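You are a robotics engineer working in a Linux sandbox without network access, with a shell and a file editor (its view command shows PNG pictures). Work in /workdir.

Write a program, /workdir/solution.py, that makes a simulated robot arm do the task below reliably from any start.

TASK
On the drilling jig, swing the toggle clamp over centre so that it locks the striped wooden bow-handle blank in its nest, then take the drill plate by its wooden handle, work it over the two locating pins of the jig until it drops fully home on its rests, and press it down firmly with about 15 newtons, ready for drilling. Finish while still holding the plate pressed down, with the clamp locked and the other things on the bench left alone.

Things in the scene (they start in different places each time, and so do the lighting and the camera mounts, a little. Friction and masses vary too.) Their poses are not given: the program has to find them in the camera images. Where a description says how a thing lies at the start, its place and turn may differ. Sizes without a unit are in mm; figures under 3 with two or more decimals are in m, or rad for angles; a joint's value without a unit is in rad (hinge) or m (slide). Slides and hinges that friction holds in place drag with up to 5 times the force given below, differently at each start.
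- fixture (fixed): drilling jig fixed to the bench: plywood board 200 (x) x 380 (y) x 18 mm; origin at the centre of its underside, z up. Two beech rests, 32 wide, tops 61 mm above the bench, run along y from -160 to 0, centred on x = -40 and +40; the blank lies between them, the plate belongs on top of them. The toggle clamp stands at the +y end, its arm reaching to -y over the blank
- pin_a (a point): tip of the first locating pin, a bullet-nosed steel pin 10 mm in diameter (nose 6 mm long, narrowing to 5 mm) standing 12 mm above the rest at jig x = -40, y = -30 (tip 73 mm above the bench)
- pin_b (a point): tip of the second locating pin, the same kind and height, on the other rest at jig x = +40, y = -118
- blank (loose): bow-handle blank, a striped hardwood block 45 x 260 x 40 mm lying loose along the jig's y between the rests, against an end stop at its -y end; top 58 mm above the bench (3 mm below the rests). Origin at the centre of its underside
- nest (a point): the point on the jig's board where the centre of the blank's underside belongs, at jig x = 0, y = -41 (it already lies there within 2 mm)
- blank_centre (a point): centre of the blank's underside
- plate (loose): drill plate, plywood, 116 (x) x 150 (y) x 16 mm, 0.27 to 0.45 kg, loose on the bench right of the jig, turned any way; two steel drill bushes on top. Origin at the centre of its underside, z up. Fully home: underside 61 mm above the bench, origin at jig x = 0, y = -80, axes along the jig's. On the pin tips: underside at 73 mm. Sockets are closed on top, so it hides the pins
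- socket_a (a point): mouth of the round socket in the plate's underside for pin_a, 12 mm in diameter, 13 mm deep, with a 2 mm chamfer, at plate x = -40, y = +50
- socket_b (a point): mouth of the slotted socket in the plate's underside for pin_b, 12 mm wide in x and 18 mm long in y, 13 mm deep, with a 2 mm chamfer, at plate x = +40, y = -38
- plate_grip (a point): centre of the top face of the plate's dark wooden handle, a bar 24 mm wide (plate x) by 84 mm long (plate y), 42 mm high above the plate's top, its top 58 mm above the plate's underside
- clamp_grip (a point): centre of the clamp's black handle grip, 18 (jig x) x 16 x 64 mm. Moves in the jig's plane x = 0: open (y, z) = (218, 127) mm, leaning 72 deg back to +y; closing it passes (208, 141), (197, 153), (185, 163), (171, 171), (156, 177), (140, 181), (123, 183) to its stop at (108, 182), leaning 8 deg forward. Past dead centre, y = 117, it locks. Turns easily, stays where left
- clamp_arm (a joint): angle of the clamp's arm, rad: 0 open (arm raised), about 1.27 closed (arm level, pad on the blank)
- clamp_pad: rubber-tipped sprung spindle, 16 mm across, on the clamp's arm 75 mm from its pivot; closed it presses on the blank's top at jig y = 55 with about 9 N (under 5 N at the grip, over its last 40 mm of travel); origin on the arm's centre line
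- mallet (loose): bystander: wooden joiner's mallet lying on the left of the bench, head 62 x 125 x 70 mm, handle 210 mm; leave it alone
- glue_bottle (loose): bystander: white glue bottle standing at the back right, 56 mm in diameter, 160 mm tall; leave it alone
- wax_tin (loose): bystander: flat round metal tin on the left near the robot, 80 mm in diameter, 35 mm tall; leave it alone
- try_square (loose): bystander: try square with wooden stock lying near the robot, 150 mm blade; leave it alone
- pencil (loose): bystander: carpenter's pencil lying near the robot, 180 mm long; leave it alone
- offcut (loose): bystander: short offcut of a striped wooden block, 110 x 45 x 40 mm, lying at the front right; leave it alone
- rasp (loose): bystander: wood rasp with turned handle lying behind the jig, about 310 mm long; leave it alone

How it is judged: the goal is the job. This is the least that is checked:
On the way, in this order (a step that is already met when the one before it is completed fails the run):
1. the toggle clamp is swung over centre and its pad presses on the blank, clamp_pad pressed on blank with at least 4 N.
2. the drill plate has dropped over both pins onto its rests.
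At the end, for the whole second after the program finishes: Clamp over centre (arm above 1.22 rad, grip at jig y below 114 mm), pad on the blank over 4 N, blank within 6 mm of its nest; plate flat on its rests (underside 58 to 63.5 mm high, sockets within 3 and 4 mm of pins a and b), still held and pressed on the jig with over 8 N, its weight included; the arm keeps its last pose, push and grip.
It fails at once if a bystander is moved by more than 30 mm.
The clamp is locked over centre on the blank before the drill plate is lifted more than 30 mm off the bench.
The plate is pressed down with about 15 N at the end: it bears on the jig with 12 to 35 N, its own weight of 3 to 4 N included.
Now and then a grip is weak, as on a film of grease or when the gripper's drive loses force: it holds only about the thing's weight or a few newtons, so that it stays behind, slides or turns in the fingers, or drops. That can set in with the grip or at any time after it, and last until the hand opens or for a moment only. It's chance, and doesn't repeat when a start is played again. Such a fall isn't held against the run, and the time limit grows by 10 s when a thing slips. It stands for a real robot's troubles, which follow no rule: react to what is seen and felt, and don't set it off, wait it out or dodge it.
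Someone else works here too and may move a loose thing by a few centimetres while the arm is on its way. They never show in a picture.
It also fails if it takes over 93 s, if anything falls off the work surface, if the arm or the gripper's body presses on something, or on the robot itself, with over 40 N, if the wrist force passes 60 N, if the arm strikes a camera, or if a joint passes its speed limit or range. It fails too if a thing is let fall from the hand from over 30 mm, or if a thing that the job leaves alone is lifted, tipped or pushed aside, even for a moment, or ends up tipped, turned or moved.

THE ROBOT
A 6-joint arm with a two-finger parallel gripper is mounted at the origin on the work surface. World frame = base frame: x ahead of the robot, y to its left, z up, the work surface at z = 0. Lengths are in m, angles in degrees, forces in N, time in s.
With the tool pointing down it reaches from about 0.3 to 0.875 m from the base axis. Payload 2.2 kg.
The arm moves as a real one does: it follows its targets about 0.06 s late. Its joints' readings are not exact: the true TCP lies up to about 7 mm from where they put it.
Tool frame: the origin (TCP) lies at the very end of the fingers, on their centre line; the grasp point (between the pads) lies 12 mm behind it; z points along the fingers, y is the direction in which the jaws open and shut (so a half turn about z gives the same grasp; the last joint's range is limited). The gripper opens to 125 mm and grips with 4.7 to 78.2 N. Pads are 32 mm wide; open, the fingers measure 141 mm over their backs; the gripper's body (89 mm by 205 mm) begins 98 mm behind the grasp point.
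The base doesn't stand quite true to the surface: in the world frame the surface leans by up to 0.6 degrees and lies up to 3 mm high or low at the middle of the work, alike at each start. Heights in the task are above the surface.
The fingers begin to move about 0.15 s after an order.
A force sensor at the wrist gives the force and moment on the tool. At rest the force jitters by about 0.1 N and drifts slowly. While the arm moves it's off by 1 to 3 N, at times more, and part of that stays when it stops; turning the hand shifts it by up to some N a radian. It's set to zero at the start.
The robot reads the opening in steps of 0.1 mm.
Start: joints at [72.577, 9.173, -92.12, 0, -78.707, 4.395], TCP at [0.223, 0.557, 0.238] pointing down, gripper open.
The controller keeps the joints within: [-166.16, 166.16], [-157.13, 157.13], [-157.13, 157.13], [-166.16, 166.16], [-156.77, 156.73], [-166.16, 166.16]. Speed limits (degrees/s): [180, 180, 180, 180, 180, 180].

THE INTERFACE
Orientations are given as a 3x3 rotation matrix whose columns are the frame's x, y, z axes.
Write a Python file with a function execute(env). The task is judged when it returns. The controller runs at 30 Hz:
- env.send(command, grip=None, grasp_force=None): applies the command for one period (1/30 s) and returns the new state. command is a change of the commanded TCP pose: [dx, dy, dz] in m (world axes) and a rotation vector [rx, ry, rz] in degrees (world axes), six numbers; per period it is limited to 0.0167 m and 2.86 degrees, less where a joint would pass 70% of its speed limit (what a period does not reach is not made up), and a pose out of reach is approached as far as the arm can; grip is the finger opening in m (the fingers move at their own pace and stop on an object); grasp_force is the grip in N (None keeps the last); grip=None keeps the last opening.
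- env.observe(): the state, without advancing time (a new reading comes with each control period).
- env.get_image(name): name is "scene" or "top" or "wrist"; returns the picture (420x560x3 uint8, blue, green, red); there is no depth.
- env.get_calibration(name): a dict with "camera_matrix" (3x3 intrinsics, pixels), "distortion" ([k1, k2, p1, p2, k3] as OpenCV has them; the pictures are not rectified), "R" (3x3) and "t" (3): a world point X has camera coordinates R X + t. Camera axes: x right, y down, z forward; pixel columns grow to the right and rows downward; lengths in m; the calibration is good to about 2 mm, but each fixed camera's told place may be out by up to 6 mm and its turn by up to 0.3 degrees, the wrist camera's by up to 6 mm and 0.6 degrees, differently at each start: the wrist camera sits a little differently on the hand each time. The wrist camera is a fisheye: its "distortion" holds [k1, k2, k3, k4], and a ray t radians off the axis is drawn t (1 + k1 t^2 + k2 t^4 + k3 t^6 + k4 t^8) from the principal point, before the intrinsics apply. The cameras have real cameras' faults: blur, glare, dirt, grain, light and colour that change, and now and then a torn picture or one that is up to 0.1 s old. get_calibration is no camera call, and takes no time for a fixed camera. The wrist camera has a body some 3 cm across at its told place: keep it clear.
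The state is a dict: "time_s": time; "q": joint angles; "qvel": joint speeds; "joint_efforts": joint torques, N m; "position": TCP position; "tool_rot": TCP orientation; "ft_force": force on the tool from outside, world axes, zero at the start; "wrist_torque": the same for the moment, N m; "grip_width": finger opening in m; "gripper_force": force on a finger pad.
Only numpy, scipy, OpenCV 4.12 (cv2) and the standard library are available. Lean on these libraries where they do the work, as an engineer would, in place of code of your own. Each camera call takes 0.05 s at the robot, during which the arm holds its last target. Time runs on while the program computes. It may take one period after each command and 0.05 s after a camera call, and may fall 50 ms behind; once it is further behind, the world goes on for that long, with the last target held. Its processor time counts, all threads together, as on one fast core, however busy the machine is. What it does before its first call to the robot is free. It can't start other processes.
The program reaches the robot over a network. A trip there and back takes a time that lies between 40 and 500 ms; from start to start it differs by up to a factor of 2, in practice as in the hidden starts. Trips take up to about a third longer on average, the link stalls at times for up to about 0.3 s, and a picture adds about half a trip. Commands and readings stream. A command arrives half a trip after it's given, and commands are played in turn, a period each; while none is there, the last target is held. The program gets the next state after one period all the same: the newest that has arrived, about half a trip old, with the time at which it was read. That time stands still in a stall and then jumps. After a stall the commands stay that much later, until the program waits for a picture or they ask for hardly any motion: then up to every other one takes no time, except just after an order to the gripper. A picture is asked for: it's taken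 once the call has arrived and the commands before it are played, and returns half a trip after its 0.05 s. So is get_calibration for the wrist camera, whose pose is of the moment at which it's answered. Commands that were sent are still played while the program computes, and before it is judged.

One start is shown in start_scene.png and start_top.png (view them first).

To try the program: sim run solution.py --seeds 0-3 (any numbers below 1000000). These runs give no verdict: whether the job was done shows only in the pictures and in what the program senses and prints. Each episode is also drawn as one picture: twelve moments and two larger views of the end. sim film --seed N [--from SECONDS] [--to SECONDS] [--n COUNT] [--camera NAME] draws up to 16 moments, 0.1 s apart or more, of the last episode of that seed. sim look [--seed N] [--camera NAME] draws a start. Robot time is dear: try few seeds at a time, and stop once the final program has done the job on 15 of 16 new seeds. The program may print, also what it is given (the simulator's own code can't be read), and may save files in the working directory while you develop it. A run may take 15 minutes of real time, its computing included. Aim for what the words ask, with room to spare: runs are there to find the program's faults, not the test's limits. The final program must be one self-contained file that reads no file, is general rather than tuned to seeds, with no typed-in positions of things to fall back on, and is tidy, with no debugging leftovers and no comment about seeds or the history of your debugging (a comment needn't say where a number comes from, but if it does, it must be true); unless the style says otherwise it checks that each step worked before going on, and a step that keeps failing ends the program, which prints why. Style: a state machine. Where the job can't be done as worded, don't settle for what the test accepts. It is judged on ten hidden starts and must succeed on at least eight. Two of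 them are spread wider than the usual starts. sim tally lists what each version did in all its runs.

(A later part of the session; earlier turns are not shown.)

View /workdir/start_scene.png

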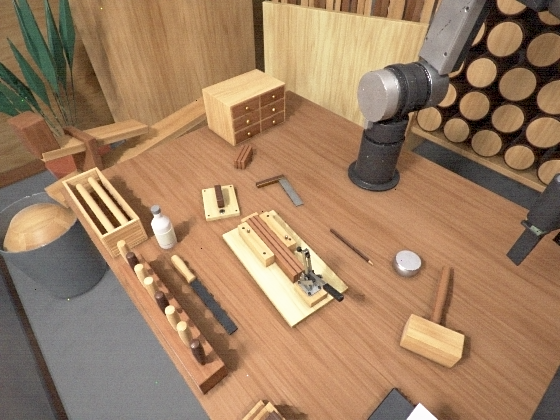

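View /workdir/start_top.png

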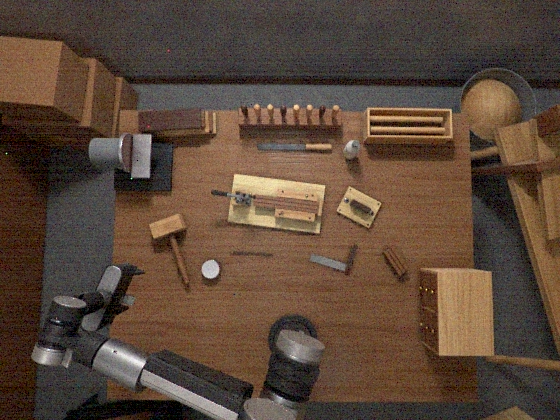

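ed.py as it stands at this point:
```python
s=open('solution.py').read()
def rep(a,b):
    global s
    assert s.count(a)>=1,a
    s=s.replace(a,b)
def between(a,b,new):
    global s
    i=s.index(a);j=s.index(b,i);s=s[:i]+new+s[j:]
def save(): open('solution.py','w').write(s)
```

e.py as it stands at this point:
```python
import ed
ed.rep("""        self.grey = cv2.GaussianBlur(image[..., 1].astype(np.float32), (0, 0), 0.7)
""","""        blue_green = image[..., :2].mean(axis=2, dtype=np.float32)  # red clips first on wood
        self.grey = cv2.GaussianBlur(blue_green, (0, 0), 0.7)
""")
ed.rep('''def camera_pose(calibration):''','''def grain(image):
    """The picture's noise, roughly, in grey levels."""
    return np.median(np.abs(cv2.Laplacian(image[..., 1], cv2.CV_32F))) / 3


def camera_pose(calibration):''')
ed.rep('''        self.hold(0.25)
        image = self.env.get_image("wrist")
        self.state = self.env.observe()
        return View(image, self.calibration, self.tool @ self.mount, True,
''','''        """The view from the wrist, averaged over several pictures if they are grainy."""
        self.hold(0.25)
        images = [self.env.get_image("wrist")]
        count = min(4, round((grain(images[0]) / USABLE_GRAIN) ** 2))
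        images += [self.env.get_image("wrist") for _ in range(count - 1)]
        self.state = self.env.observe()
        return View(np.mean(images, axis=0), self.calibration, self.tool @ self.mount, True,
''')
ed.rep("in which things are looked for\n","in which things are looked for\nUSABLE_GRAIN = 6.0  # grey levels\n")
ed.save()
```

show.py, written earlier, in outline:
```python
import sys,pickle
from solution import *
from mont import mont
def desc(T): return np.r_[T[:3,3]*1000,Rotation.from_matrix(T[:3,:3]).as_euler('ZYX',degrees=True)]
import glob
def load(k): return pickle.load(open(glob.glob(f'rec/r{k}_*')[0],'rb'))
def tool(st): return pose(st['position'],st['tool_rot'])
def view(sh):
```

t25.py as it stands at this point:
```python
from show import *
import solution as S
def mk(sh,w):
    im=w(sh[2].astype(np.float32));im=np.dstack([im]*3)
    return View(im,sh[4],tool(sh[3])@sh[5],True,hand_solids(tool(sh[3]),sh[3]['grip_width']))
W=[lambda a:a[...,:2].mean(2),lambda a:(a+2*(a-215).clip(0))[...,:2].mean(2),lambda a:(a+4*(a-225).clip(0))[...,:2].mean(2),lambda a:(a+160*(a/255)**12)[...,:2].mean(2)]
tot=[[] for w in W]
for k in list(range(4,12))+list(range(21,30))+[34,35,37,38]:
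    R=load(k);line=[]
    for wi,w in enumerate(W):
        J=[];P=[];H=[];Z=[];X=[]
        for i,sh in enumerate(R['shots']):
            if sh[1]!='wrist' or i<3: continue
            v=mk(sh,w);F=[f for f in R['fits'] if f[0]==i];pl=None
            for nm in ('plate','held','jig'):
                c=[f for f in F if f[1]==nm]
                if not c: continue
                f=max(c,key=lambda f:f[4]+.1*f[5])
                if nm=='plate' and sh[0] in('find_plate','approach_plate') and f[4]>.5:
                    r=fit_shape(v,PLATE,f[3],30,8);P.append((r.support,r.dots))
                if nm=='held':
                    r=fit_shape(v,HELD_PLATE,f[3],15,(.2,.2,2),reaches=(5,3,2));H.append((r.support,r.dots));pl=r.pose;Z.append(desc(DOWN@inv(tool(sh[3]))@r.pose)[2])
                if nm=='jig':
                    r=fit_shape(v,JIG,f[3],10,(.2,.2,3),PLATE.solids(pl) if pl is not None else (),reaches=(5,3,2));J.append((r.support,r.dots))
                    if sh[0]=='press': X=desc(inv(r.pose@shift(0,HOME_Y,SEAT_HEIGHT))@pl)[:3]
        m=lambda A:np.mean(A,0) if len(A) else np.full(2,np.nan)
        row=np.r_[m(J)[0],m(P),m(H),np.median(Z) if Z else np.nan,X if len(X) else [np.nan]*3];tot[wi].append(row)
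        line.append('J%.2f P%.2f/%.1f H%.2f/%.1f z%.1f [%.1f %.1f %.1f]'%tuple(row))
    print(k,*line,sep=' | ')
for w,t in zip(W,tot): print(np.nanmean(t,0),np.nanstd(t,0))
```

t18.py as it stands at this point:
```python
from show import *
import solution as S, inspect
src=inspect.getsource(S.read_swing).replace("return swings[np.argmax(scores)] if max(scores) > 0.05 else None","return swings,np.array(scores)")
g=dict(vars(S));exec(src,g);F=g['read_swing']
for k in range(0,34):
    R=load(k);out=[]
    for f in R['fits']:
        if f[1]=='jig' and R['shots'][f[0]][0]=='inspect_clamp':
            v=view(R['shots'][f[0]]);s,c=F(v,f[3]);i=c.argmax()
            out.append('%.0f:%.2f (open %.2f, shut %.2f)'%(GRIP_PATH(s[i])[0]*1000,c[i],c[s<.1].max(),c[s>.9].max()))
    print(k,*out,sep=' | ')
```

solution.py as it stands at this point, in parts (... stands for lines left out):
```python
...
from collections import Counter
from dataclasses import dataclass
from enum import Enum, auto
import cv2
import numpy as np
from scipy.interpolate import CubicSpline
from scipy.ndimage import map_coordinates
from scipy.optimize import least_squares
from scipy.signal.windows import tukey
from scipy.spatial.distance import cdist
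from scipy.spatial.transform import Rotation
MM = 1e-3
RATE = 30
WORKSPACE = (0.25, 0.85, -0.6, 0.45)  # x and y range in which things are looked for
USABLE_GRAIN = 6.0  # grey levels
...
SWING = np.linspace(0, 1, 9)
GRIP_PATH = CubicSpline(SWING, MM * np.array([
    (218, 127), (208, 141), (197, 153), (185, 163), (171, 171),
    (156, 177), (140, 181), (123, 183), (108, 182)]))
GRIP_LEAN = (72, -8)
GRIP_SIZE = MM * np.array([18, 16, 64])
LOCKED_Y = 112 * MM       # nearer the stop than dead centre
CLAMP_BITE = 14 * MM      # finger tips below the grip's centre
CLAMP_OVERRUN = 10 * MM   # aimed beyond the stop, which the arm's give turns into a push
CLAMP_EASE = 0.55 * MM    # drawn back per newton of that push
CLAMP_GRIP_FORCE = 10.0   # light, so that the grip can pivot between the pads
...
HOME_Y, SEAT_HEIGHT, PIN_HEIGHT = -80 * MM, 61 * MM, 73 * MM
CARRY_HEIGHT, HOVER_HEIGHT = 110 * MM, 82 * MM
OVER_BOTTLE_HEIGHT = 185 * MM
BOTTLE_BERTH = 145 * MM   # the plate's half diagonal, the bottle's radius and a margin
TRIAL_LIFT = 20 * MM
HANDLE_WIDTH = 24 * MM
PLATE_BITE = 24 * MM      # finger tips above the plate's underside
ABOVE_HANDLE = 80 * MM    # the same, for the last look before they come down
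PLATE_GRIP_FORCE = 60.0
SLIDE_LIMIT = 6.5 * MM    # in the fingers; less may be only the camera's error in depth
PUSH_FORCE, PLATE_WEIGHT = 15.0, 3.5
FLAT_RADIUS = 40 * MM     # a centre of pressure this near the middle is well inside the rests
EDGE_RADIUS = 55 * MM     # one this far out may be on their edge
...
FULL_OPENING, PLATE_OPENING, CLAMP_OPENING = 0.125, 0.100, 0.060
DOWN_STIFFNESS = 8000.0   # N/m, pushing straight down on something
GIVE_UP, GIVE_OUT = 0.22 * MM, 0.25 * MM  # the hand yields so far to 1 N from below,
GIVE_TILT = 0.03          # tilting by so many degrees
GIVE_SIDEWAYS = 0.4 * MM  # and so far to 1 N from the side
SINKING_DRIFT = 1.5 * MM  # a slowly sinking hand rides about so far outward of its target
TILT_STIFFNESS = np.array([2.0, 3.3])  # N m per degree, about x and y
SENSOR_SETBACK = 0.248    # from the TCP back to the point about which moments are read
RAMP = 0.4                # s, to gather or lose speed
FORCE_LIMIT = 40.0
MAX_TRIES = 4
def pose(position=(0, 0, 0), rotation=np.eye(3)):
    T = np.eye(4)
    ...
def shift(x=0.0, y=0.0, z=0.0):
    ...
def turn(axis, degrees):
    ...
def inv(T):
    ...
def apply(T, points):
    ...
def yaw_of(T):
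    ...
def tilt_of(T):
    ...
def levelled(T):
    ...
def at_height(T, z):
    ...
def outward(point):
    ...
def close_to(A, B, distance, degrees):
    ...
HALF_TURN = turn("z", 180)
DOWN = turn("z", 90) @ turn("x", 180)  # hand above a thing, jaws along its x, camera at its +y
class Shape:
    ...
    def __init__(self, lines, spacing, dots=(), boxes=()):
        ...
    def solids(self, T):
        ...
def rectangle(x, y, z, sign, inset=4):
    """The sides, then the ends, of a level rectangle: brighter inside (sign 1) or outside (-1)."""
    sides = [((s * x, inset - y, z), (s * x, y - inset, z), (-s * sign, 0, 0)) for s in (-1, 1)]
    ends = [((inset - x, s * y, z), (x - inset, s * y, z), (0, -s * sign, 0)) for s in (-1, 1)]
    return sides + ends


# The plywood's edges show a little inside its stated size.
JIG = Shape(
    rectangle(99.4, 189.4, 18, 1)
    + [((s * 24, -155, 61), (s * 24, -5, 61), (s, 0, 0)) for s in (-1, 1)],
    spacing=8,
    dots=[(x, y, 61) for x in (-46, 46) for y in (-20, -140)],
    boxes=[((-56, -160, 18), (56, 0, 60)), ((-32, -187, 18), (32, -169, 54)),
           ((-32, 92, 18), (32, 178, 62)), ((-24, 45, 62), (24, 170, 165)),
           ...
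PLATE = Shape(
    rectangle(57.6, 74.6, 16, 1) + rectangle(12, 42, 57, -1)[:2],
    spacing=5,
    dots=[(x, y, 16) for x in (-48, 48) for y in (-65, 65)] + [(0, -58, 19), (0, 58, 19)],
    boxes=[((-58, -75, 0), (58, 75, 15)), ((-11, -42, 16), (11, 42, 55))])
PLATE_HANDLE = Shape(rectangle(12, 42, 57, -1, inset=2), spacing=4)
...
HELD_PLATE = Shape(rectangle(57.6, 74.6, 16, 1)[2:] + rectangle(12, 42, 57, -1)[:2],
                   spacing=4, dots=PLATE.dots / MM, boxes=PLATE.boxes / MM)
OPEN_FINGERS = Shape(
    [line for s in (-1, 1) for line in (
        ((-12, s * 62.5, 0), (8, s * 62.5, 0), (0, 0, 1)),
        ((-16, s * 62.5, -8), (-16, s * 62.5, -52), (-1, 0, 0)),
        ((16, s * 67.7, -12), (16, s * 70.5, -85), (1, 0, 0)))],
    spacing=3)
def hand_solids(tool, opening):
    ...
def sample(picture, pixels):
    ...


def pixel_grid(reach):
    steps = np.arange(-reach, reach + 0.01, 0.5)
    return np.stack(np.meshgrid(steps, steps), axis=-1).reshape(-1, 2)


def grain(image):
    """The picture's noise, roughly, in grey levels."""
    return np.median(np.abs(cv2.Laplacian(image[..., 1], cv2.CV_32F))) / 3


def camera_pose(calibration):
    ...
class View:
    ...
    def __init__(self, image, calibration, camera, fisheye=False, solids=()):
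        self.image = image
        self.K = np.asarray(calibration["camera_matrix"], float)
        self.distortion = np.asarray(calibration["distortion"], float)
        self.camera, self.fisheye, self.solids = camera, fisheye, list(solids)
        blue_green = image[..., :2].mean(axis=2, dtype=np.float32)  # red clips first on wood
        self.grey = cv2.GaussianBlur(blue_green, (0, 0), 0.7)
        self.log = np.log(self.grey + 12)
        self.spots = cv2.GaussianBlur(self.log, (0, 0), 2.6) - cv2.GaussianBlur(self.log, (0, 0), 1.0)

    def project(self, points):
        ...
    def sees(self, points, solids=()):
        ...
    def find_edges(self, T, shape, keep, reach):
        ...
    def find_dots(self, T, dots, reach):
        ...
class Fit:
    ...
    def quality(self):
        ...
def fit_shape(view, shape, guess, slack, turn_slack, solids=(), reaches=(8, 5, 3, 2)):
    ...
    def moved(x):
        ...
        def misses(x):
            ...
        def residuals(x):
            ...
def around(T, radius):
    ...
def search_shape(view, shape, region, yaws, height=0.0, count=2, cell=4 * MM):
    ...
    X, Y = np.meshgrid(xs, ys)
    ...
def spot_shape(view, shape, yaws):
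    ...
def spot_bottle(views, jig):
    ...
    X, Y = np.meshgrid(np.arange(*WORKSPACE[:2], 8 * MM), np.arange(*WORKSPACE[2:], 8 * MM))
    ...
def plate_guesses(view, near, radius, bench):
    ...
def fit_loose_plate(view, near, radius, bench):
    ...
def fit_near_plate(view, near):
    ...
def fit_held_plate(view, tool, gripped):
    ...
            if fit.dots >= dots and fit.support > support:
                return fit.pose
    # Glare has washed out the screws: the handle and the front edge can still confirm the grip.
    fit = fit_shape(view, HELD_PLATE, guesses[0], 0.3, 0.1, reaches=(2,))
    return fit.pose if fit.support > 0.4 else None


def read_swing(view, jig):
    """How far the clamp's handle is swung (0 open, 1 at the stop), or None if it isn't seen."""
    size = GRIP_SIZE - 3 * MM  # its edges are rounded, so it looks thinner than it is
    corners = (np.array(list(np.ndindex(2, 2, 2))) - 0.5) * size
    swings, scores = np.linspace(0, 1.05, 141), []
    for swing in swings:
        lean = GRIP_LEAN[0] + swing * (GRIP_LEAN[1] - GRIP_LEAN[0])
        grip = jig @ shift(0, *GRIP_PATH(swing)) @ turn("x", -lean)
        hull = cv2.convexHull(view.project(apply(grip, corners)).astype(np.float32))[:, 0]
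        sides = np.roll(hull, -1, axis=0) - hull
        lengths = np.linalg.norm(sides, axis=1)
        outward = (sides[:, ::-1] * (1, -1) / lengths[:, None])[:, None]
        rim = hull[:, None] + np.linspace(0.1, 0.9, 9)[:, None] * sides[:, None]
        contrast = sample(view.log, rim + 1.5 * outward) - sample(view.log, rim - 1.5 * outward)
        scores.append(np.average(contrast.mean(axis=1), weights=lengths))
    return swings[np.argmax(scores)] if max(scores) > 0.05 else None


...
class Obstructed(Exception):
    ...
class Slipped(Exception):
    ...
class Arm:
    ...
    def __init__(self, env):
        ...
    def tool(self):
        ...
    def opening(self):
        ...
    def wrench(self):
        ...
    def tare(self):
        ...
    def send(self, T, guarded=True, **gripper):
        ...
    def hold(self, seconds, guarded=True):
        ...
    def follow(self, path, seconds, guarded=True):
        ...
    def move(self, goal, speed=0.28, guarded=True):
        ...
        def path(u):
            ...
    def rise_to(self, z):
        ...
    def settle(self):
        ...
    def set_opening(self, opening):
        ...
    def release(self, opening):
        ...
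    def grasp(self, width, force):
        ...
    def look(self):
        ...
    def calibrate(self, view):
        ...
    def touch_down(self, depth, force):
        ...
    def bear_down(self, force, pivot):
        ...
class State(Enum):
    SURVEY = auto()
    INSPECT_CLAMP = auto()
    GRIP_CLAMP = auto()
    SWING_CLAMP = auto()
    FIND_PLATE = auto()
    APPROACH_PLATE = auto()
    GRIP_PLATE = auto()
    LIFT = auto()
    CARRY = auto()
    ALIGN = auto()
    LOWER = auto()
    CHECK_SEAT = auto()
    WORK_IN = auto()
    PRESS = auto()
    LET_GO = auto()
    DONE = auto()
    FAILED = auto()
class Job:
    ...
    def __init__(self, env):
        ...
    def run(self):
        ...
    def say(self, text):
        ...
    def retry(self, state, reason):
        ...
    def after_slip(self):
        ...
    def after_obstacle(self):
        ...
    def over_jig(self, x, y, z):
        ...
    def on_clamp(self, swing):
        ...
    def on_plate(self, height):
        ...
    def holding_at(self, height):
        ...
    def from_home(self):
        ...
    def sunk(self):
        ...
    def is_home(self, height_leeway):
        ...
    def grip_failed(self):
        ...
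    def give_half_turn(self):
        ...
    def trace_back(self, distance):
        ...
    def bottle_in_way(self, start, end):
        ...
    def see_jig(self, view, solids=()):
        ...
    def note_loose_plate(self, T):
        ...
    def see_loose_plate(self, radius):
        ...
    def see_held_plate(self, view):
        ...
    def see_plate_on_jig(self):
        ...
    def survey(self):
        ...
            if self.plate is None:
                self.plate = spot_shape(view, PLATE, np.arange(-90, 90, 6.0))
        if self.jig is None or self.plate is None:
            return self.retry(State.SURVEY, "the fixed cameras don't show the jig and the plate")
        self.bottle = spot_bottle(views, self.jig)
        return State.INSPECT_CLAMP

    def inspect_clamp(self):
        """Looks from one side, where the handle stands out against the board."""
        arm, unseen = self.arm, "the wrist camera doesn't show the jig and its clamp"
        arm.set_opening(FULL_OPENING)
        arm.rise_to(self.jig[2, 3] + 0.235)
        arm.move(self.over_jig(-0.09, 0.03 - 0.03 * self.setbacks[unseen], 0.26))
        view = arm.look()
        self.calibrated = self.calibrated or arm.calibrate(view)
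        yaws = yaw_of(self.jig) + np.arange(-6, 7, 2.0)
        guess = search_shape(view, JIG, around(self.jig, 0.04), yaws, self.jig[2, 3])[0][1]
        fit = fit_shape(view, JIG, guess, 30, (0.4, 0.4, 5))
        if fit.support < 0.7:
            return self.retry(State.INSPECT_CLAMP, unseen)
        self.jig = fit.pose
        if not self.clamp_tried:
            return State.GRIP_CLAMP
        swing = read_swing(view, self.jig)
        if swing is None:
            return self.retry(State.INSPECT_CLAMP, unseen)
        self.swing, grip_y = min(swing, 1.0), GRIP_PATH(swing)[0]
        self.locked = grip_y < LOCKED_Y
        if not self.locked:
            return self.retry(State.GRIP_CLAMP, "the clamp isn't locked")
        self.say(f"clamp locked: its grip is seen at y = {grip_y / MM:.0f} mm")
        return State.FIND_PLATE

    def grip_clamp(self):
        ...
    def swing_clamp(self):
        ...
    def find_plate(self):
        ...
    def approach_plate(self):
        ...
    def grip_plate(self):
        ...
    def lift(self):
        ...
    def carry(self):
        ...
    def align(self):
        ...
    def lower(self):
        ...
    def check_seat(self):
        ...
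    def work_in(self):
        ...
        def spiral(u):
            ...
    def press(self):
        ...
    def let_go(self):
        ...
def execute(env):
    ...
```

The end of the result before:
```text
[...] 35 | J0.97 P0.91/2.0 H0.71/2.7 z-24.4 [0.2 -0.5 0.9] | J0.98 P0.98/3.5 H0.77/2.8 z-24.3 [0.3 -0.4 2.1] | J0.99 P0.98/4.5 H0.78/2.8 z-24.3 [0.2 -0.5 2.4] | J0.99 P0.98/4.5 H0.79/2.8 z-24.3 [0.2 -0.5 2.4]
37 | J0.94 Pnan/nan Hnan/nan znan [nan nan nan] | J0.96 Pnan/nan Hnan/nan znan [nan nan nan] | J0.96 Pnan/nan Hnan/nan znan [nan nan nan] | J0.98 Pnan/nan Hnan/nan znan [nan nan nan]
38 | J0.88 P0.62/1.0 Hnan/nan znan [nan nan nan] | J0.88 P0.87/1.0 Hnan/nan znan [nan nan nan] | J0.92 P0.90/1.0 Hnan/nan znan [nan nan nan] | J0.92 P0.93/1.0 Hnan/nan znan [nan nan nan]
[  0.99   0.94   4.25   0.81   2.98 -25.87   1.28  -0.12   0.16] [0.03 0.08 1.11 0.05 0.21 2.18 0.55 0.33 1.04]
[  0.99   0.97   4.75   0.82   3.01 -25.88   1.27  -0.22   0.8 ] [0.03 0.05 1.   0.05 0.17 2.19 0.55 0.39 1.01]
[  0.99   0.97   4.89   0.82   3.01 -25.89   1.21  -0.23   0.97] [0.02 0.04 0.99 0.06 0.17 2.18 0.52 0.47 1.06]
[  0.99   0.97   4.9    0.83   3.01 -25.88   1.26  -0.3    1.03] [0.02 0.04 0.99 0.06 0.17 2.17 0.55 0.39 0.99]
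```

```bash
cd /workdir && cat > e.py <<'EOF'
import ed
ed.rep("""        blue_green = image[..., :2].mean(axis=2, dtype=np.float32)  # red clips first on wood
        self.grey = cv2.GaussianBlur(blue_green, (0, 0), 0.7)
""","""        self.grey = cv2.GaussianBlur(brightness(image), (0, 0), 0.7)
""")
ed.rep('''def grain(image):''','''def brightness(image):
    """Blue and green, as red clips first on wood, with the crowded highlights spread out."""
    levels = image[..., :2].astype(np.float32)
    return np.mean(levels + 160 * (levels / 255) ** 12, axis=2)


def grain(image):''')
ed.rep("rectangle(99.4, 189.4, 18, 1)","rectangle(99.1, 189.1, 18, 1)")
ed.save()
EOF
python3 e.py; python3 -m pyflakes solution.py
python3 - <<'EOF'
import re
s=open('t25.py').read()
s=s.replace("im=w(sh[2].astype(np.float32));im=np.dstack([im]*3)","im=sh[2]")
s=re.sub(r"W=\[lambda.*","W=[0]",s)
open('t26.py','w').write(s)
EOF
python3 t26.py
cat > t27.py <<'EOF'
from show import *
import solution as S, inspect,time
import final4 as O
src=inspect.getsource(S.read_swing).replace("return swings[np.argmax(scores)] if max(scores) > 0.05 else None","return swings,np.array(scores)")
g=dict(vars(S));exec(src,g);F=g['read_swing']
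for k in list(range(4,12))+list(range(20,39)):
    R=load(k);out=[]
    i=[n for n,s in enumerate(R['shots']) if s[0]=='inspect_clamp'][-1]
    f=[f for f in R['fits'] if f[0]==i and f[1]=='jig'][-1]
    t=time.time();v=view(R['shots'][i]);t=time.time()-t;J=fit_shape(v,JIG,f[3],30,(.4,.4,5));s,c=F(v,J.pose);j=c.argmax()
    out.append('%.1f:%.2f J%.2f dz%.1f t%.3f'%(GRIP_PATH(s[j])[0]*1000,c[j],J.support,(J.pose-f[3])[2,3]*1000,t))
    # survey
    for M in (O,S):
        vs=[M.View(s[2],s[4],camera_pose(s[4])) for s in R['shots'][:2]]
        r=[M.search_shape(v,sh,WORKSPACE,y) for v in vs for sh,y in((M.JIG,np.arange(-45,46,3.)),(M.PLATE,np.arange(-90,90,6.)))]
        out.append(' '.join('%.2f/%.2f'%(a[0][0],a[1][0]) for a in r))
    sh=R['shots'][2];v=view(sh);v.solids=[];fi=[f for f in R['fits'] if f[1]=='fingers'][0]
    v.camera=tool(sh[3])@sh[5];n=fit_shape(v,OPEN_FINGERS,fi[2],6,.4);out.append('fing %.2f %s'%(n.support,desc(inv(fi[3])@n.pose)[:3]))
    print(k,*out,sep=' | ')
EOF
python3 t27.py
```

```text
4 | J0.99 P1.00/5.5 H0.83/3.0 z-23.7 [1.4 -0.2 1.6]
5 | J1.00 P0.93/4.5 H0.71/3.0 z-23.6 [1.8 -0.0 -0.0]
6 | J1.00 P0.99/5.5 H0.83/3.0 z-25.8 [1.1 -0.1 -0.8]
7 | J0.99 P1.00/5.5 H0.91/3.0 z-25.0 [1.3 0.1 -0.1]
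8 | J1.00 P0.95/4.0 H0.76/3.0 z-25.1 [1.9 0.3 -0.3]
9 | J1.00 P0.97/5.0 H0.86/3.0 z-22.9 [1.4 -0.6 1.3]
10 | J1.00 P0.85/5.0 H0.75/3.0 z-22.5 [1.0 0.7 1.4]
11 | J0.99 P0.88/5.2 H0.86/3.7 z-25.8 [-0.2 -0.2 0.6]
21 | J0.99 P0.97/5.5 H0.81/3.0 z-25.0 [1.2 0.0 1.4]
22 | J1.00 P0.99/5.0 H0.79/2.8 z-24.3 [1.7 0.4 0.7]
23 | J0.99 P0.99/5.5 H0.85/3.0 z-26.8 [1.4 0.4 0.4]
24 | J1.00 P1.00/5.5 H0.83/3.0 z-27.7 [1.0 -0.1 -0.6]
25 | J0.99 P1.00/5.5 H0.81/3.0 z-25.8 [1.5 0.2 0.2]
26 | J1.00 P0.99/5.5 H0.84/3.0 z-30.0 [0.7 -0.3 0.7]
27 | J0.99 P1.00/4.5 H0.95/3.0 z-29.3 [2.1 -0.0 -1.7]
28 | J1.00 P0.99/5.0 H0.90/3.0 z-29.3 [0.8 -0.0 -1.6]
29 | J0.99 P1.00/5.0 H0.82/3.0 z-26.0 [1.8 -0.5 -0.2]
34 | J1.00 P0.99/5.2 H0.87/3.0 z-28.8 [1.4 -1.0 -0.7]
35 | J0.99 P0.98/4.5 H0.79/2.8 z-24.3 [0.2 -0.3 1.6]
37 | J0.98 Pnan/nan Hnan/nan znan [nan nan nan]
38 | J0.92 P0.93/1.0 Hnan/nan znan [nan nan nan]
[  0.99   0.97   4.9    0.83   3.01 -25.88   1.24  -0.07   0.21] [0.02 0.04 0.99 0.06 0.17 2.17 0.55 0.38 0.99]
4 | 108.3:0.49 J1.00 dz1.5 t0.010 | 0.81/0.55 0.83/0.46 0.77/0.53 0.55/0.54 | 0.88/0.61 0.88/0.50 0.81/0.56 0.57/0.55 | fing 1.00 [-0.07  0.02  0.12]
5 | 109.0:0.34 J1.00 dz2.7 t0.007 | 0.85/0.60 0.87/0.54 0.79/0.56 0.76/0.47 | 0.85/0.61 0.87/0.53 0.80/0.58 0.76/0.48 | fing 1.00 [-0.02  0.02  0.03]
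6 | 109.8:0.40 J0.98 dz0.4 t0.007 | 0.88/0.55 0.84/0.52 0.67/0.41 0.48/0.43 | 0.88/0.55 0.84/0.53 0.78/0.52 0.53/0.50 | fing 0.98 [-0.03 -0.11  0.49]
7 | 110.7:0.61 J1.00 dz0.8 t0.008 | 0.85/0.55 0.87/0.50 0.77/0.52 0.67/0.46 | 0.85/0.55 0.87/0.52 0.78/0.53 0.68/0.46 | fing 1.00 [-0.   -0.09  0.35]
8 | 109.8:0.41 J1.00 dz0.5 t0.007 | 0.80/0.53 0.73/0.44 0.82/0.58 0.53/0.48 | 0.86/0.57 0.80/0.51 0.82/0.59 0.55/0.49 | fing 1.00 [-0.08 -0.1   0.44]
9 | 109.0:0.55 J1.00 dz1.4 t0.007 | 0.84/0.56 0.86/0.48 0.76/0.56 0.56/0.51 | 0.85/0.57 0.87/0.47 0.79/0.58 0.63/0.54 | fing 1.00 [-0.04 -0.02 -0.02]
10 | 108.3:0.62 J1.00 dz1.4 t0.007 | 0.83/0.60 0.83/0.53 0.75/0.53 0.54/0.45 | 0.83/0.61 0.83/0.53 0.80/0.55 0.59/0.48 | fing 1.00 [-0.08  0.02  0.04]
11 | 108.3:0.49 J0.98 dz2.6 t0.007 | 0.83/0.55 0.82/0.50 0.75/0.47 0.47/0.47 | 0.85/0.57 0.83/0.52 0.78/0.49 0.51/0.48 | fing 0.99 [-0.03 -0.01 -0.  ]
20 | 109.0:0.35 J0.99 dz0.9 t0.007 | 0.85/0.60 0.87/0.54 0.79/0.56 0.76/0.47 | 0.85/0.61 0.87/0.53 0.80/0.58 0.76/0.48 | fing 1.00 [-0.02  0.02  0.03]
21 | 109.0:0.46 J0.99 dz-1.5 t0.009 | 0.83/0.55 0.80/0.51 0.77/0.50 0.63/0.47 | 0.83/0.56 0.81/0.50 0.78/0.52 0.65/0.47 | fing 0.99 [ 0.01 -0.05  0.33]
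22 | 109.8:0.38 J1.00 dz-1.0 t0.007 | 0.85/0.59 0.88/0.56 0.74/0.50 0.64/0.44 | 0.86/0.60 0.88/0.55 0.74/0.50 0.66/0.45 | fing 1.00 [-0.05  0.03  0.09]
23 | 109.0:0.68 J0.98 dz-2.3 t0.008 | 0.84/0.53 0.84/0.47 0.58/0.39 0.56/0.45 | 0.85/0.53 0.84/0.47 0.70/0.46 0.66/0.55 | fing 0.99 [-0.1  -0.03  0.68]
24 | 109.8:0.36 J1.00 dz0.1 t0.007 | 0.86/0.58 0.85/0.48 0.73/0.49 0.62/0.46 | 0.86/0.58 0.86/0.48 0.79/0.53 0.66/0.47 | fing 0.99 [-0.02  0.01  0.38]
25 | 109.8:0.34 J0.98 dz-1.9 t0.007 | 0.84/0.55 0.82/0.53 0.77/0.55 0.61/0.53 | 0.84/0.55 0.81/0.53 0.77/0.55 0.62/0.54 | fing 1.00 [-0.04 -0.05  0.36]
26 | 109.0:0.58 J1.00 dz-1.6 t0.008 | 0.87/0.60 0.86/0.52 0.73/0.53 0.50/0.49 | 0.88/0.60 0.86/0.53 0.78/0.58 0.53/0.52 | fing 1.00 [-0.05 -0.02  0.22]
27 | 107.5:0.37 J0.98 dz-1.0 t0.007 | 0.85/0.56 0.82/0.51 0.77/0.54 0.48/0.47 | 0.86/0.56 0.82/0.54 0.79/0.57 0.50/0.49 | fing 0.99 [-0.06 -0.06  0.48]
28 | 109.0:0.73 J1.00 dz-3.4 t0.007 | 0.82/0.52 0.87/0.50 0.80/0.53 0.49/0.46 | 0.86/0.55 0.88/0.50 0.85/0.57 0.55/0.51 | fing 0.97 [-0.03 -0.1   0.59]
29 | 114.1:0.67 J0.99 dz-2.0 t0.007 | 0.86/0.56 0.87/0.49 0.73/0.51 0.69/0.46 | 0.87/0.57 0.88/0.49 0.74/0.53 0.69/0.47 | fing 0.92 [-0.03  0.    0.45]
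30 | 109.8:0.65 J0.98 dz-2.8 t0.007 | 0.84/0.58 0.76/0.52 0.74/0.48 0.47/0.46 | 0.87/0.60 0.83/0.54 0.74/0.48 0.45/0.45 | fing 0.97 [-0.19 -0.03  1.33]
31 | 109.0:0.63 J0.98 dz-1.9 t0.007 | 0.86/0.56 0.87/0.49 0.73/0.51 0.69/0.46 | 0.87/0.57 0.88/0.49 0.74/0.53 0.69/0.47 | fing 0.92 [-0.03 -0.02  0.32]
32 | 109.0:0.68 J0.98 dz-2.5 t0.007 | 0.84/0.53 0.84/0.47 0.58/0.39 0.56/0.45 | 0.85/0.53 0.84/0.47 0.70/0.46 0.66/0.55 | fing 0.99 [-0.09 -0.03  0.69]
33 | 109.8:0.62 J1.00 dz-1.1 t0.007 | 0.85/0.55 0.87/0.50 0.77/0.52 0.67/0.46 | 0.85/0.55 0.87/0.52 0.78/0.53 0.68/0.46 | fing 1.00 [-0.01 -0.12  0.49]
34 | 109.0:0.67 J1.00 dz-3.4 t0.007 | 0.86/0.60 0.88/0.47 0.74/0.52 0.61/0.47 | 0.86/0.60 0.88/0.45 0.75/0.53 0.62/0.48 | fing 0.97 [-0.17 -0.09  0.92]
35 | 109.0:0.45 J0.98 dz-2.3 t0.008 | 0.84/0.53 0.80/0.47 0.76/0.51 0.78/0.54 | 0.86/0.55 0.80/0.55 0.77/0.52 0.79/0.54 | fing 1.00 [-0.09 -0.09  0.94]
36 | 109.0:0.43 J0.98 dz-2.5 t0.008 | 0.84/0.53 0.80/0.47 0.76/0.51 0.78/0.54 | 0.86/0.55 0.80/0.55 0.77/0.52 0.79/0.54 | fing 1.00 [-0.09 -0.1   1.01]
37 | 107.5:0.49 J0.99 dz-4.7 t0.008 | 0.79/0.50 0.74/0.43 0.72/0.54 0.49/0.44 | 0.85/0.55 0.80/0.49 0.74/0.56 0.48/0.48 | fing 1.00 [-0.03 -0.02  0.92]
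38 | 108.3:0.63 J0.98 dz-1.2 t0.007 | 0.79/0.50 0.74/0.43 0.72/0.54 0.49/0.44 | 0.85/0.55 0.80/0.49 0.74/0.56 0.48/0.48 | fing 1.00 [0.04 0.03 1.01]
```

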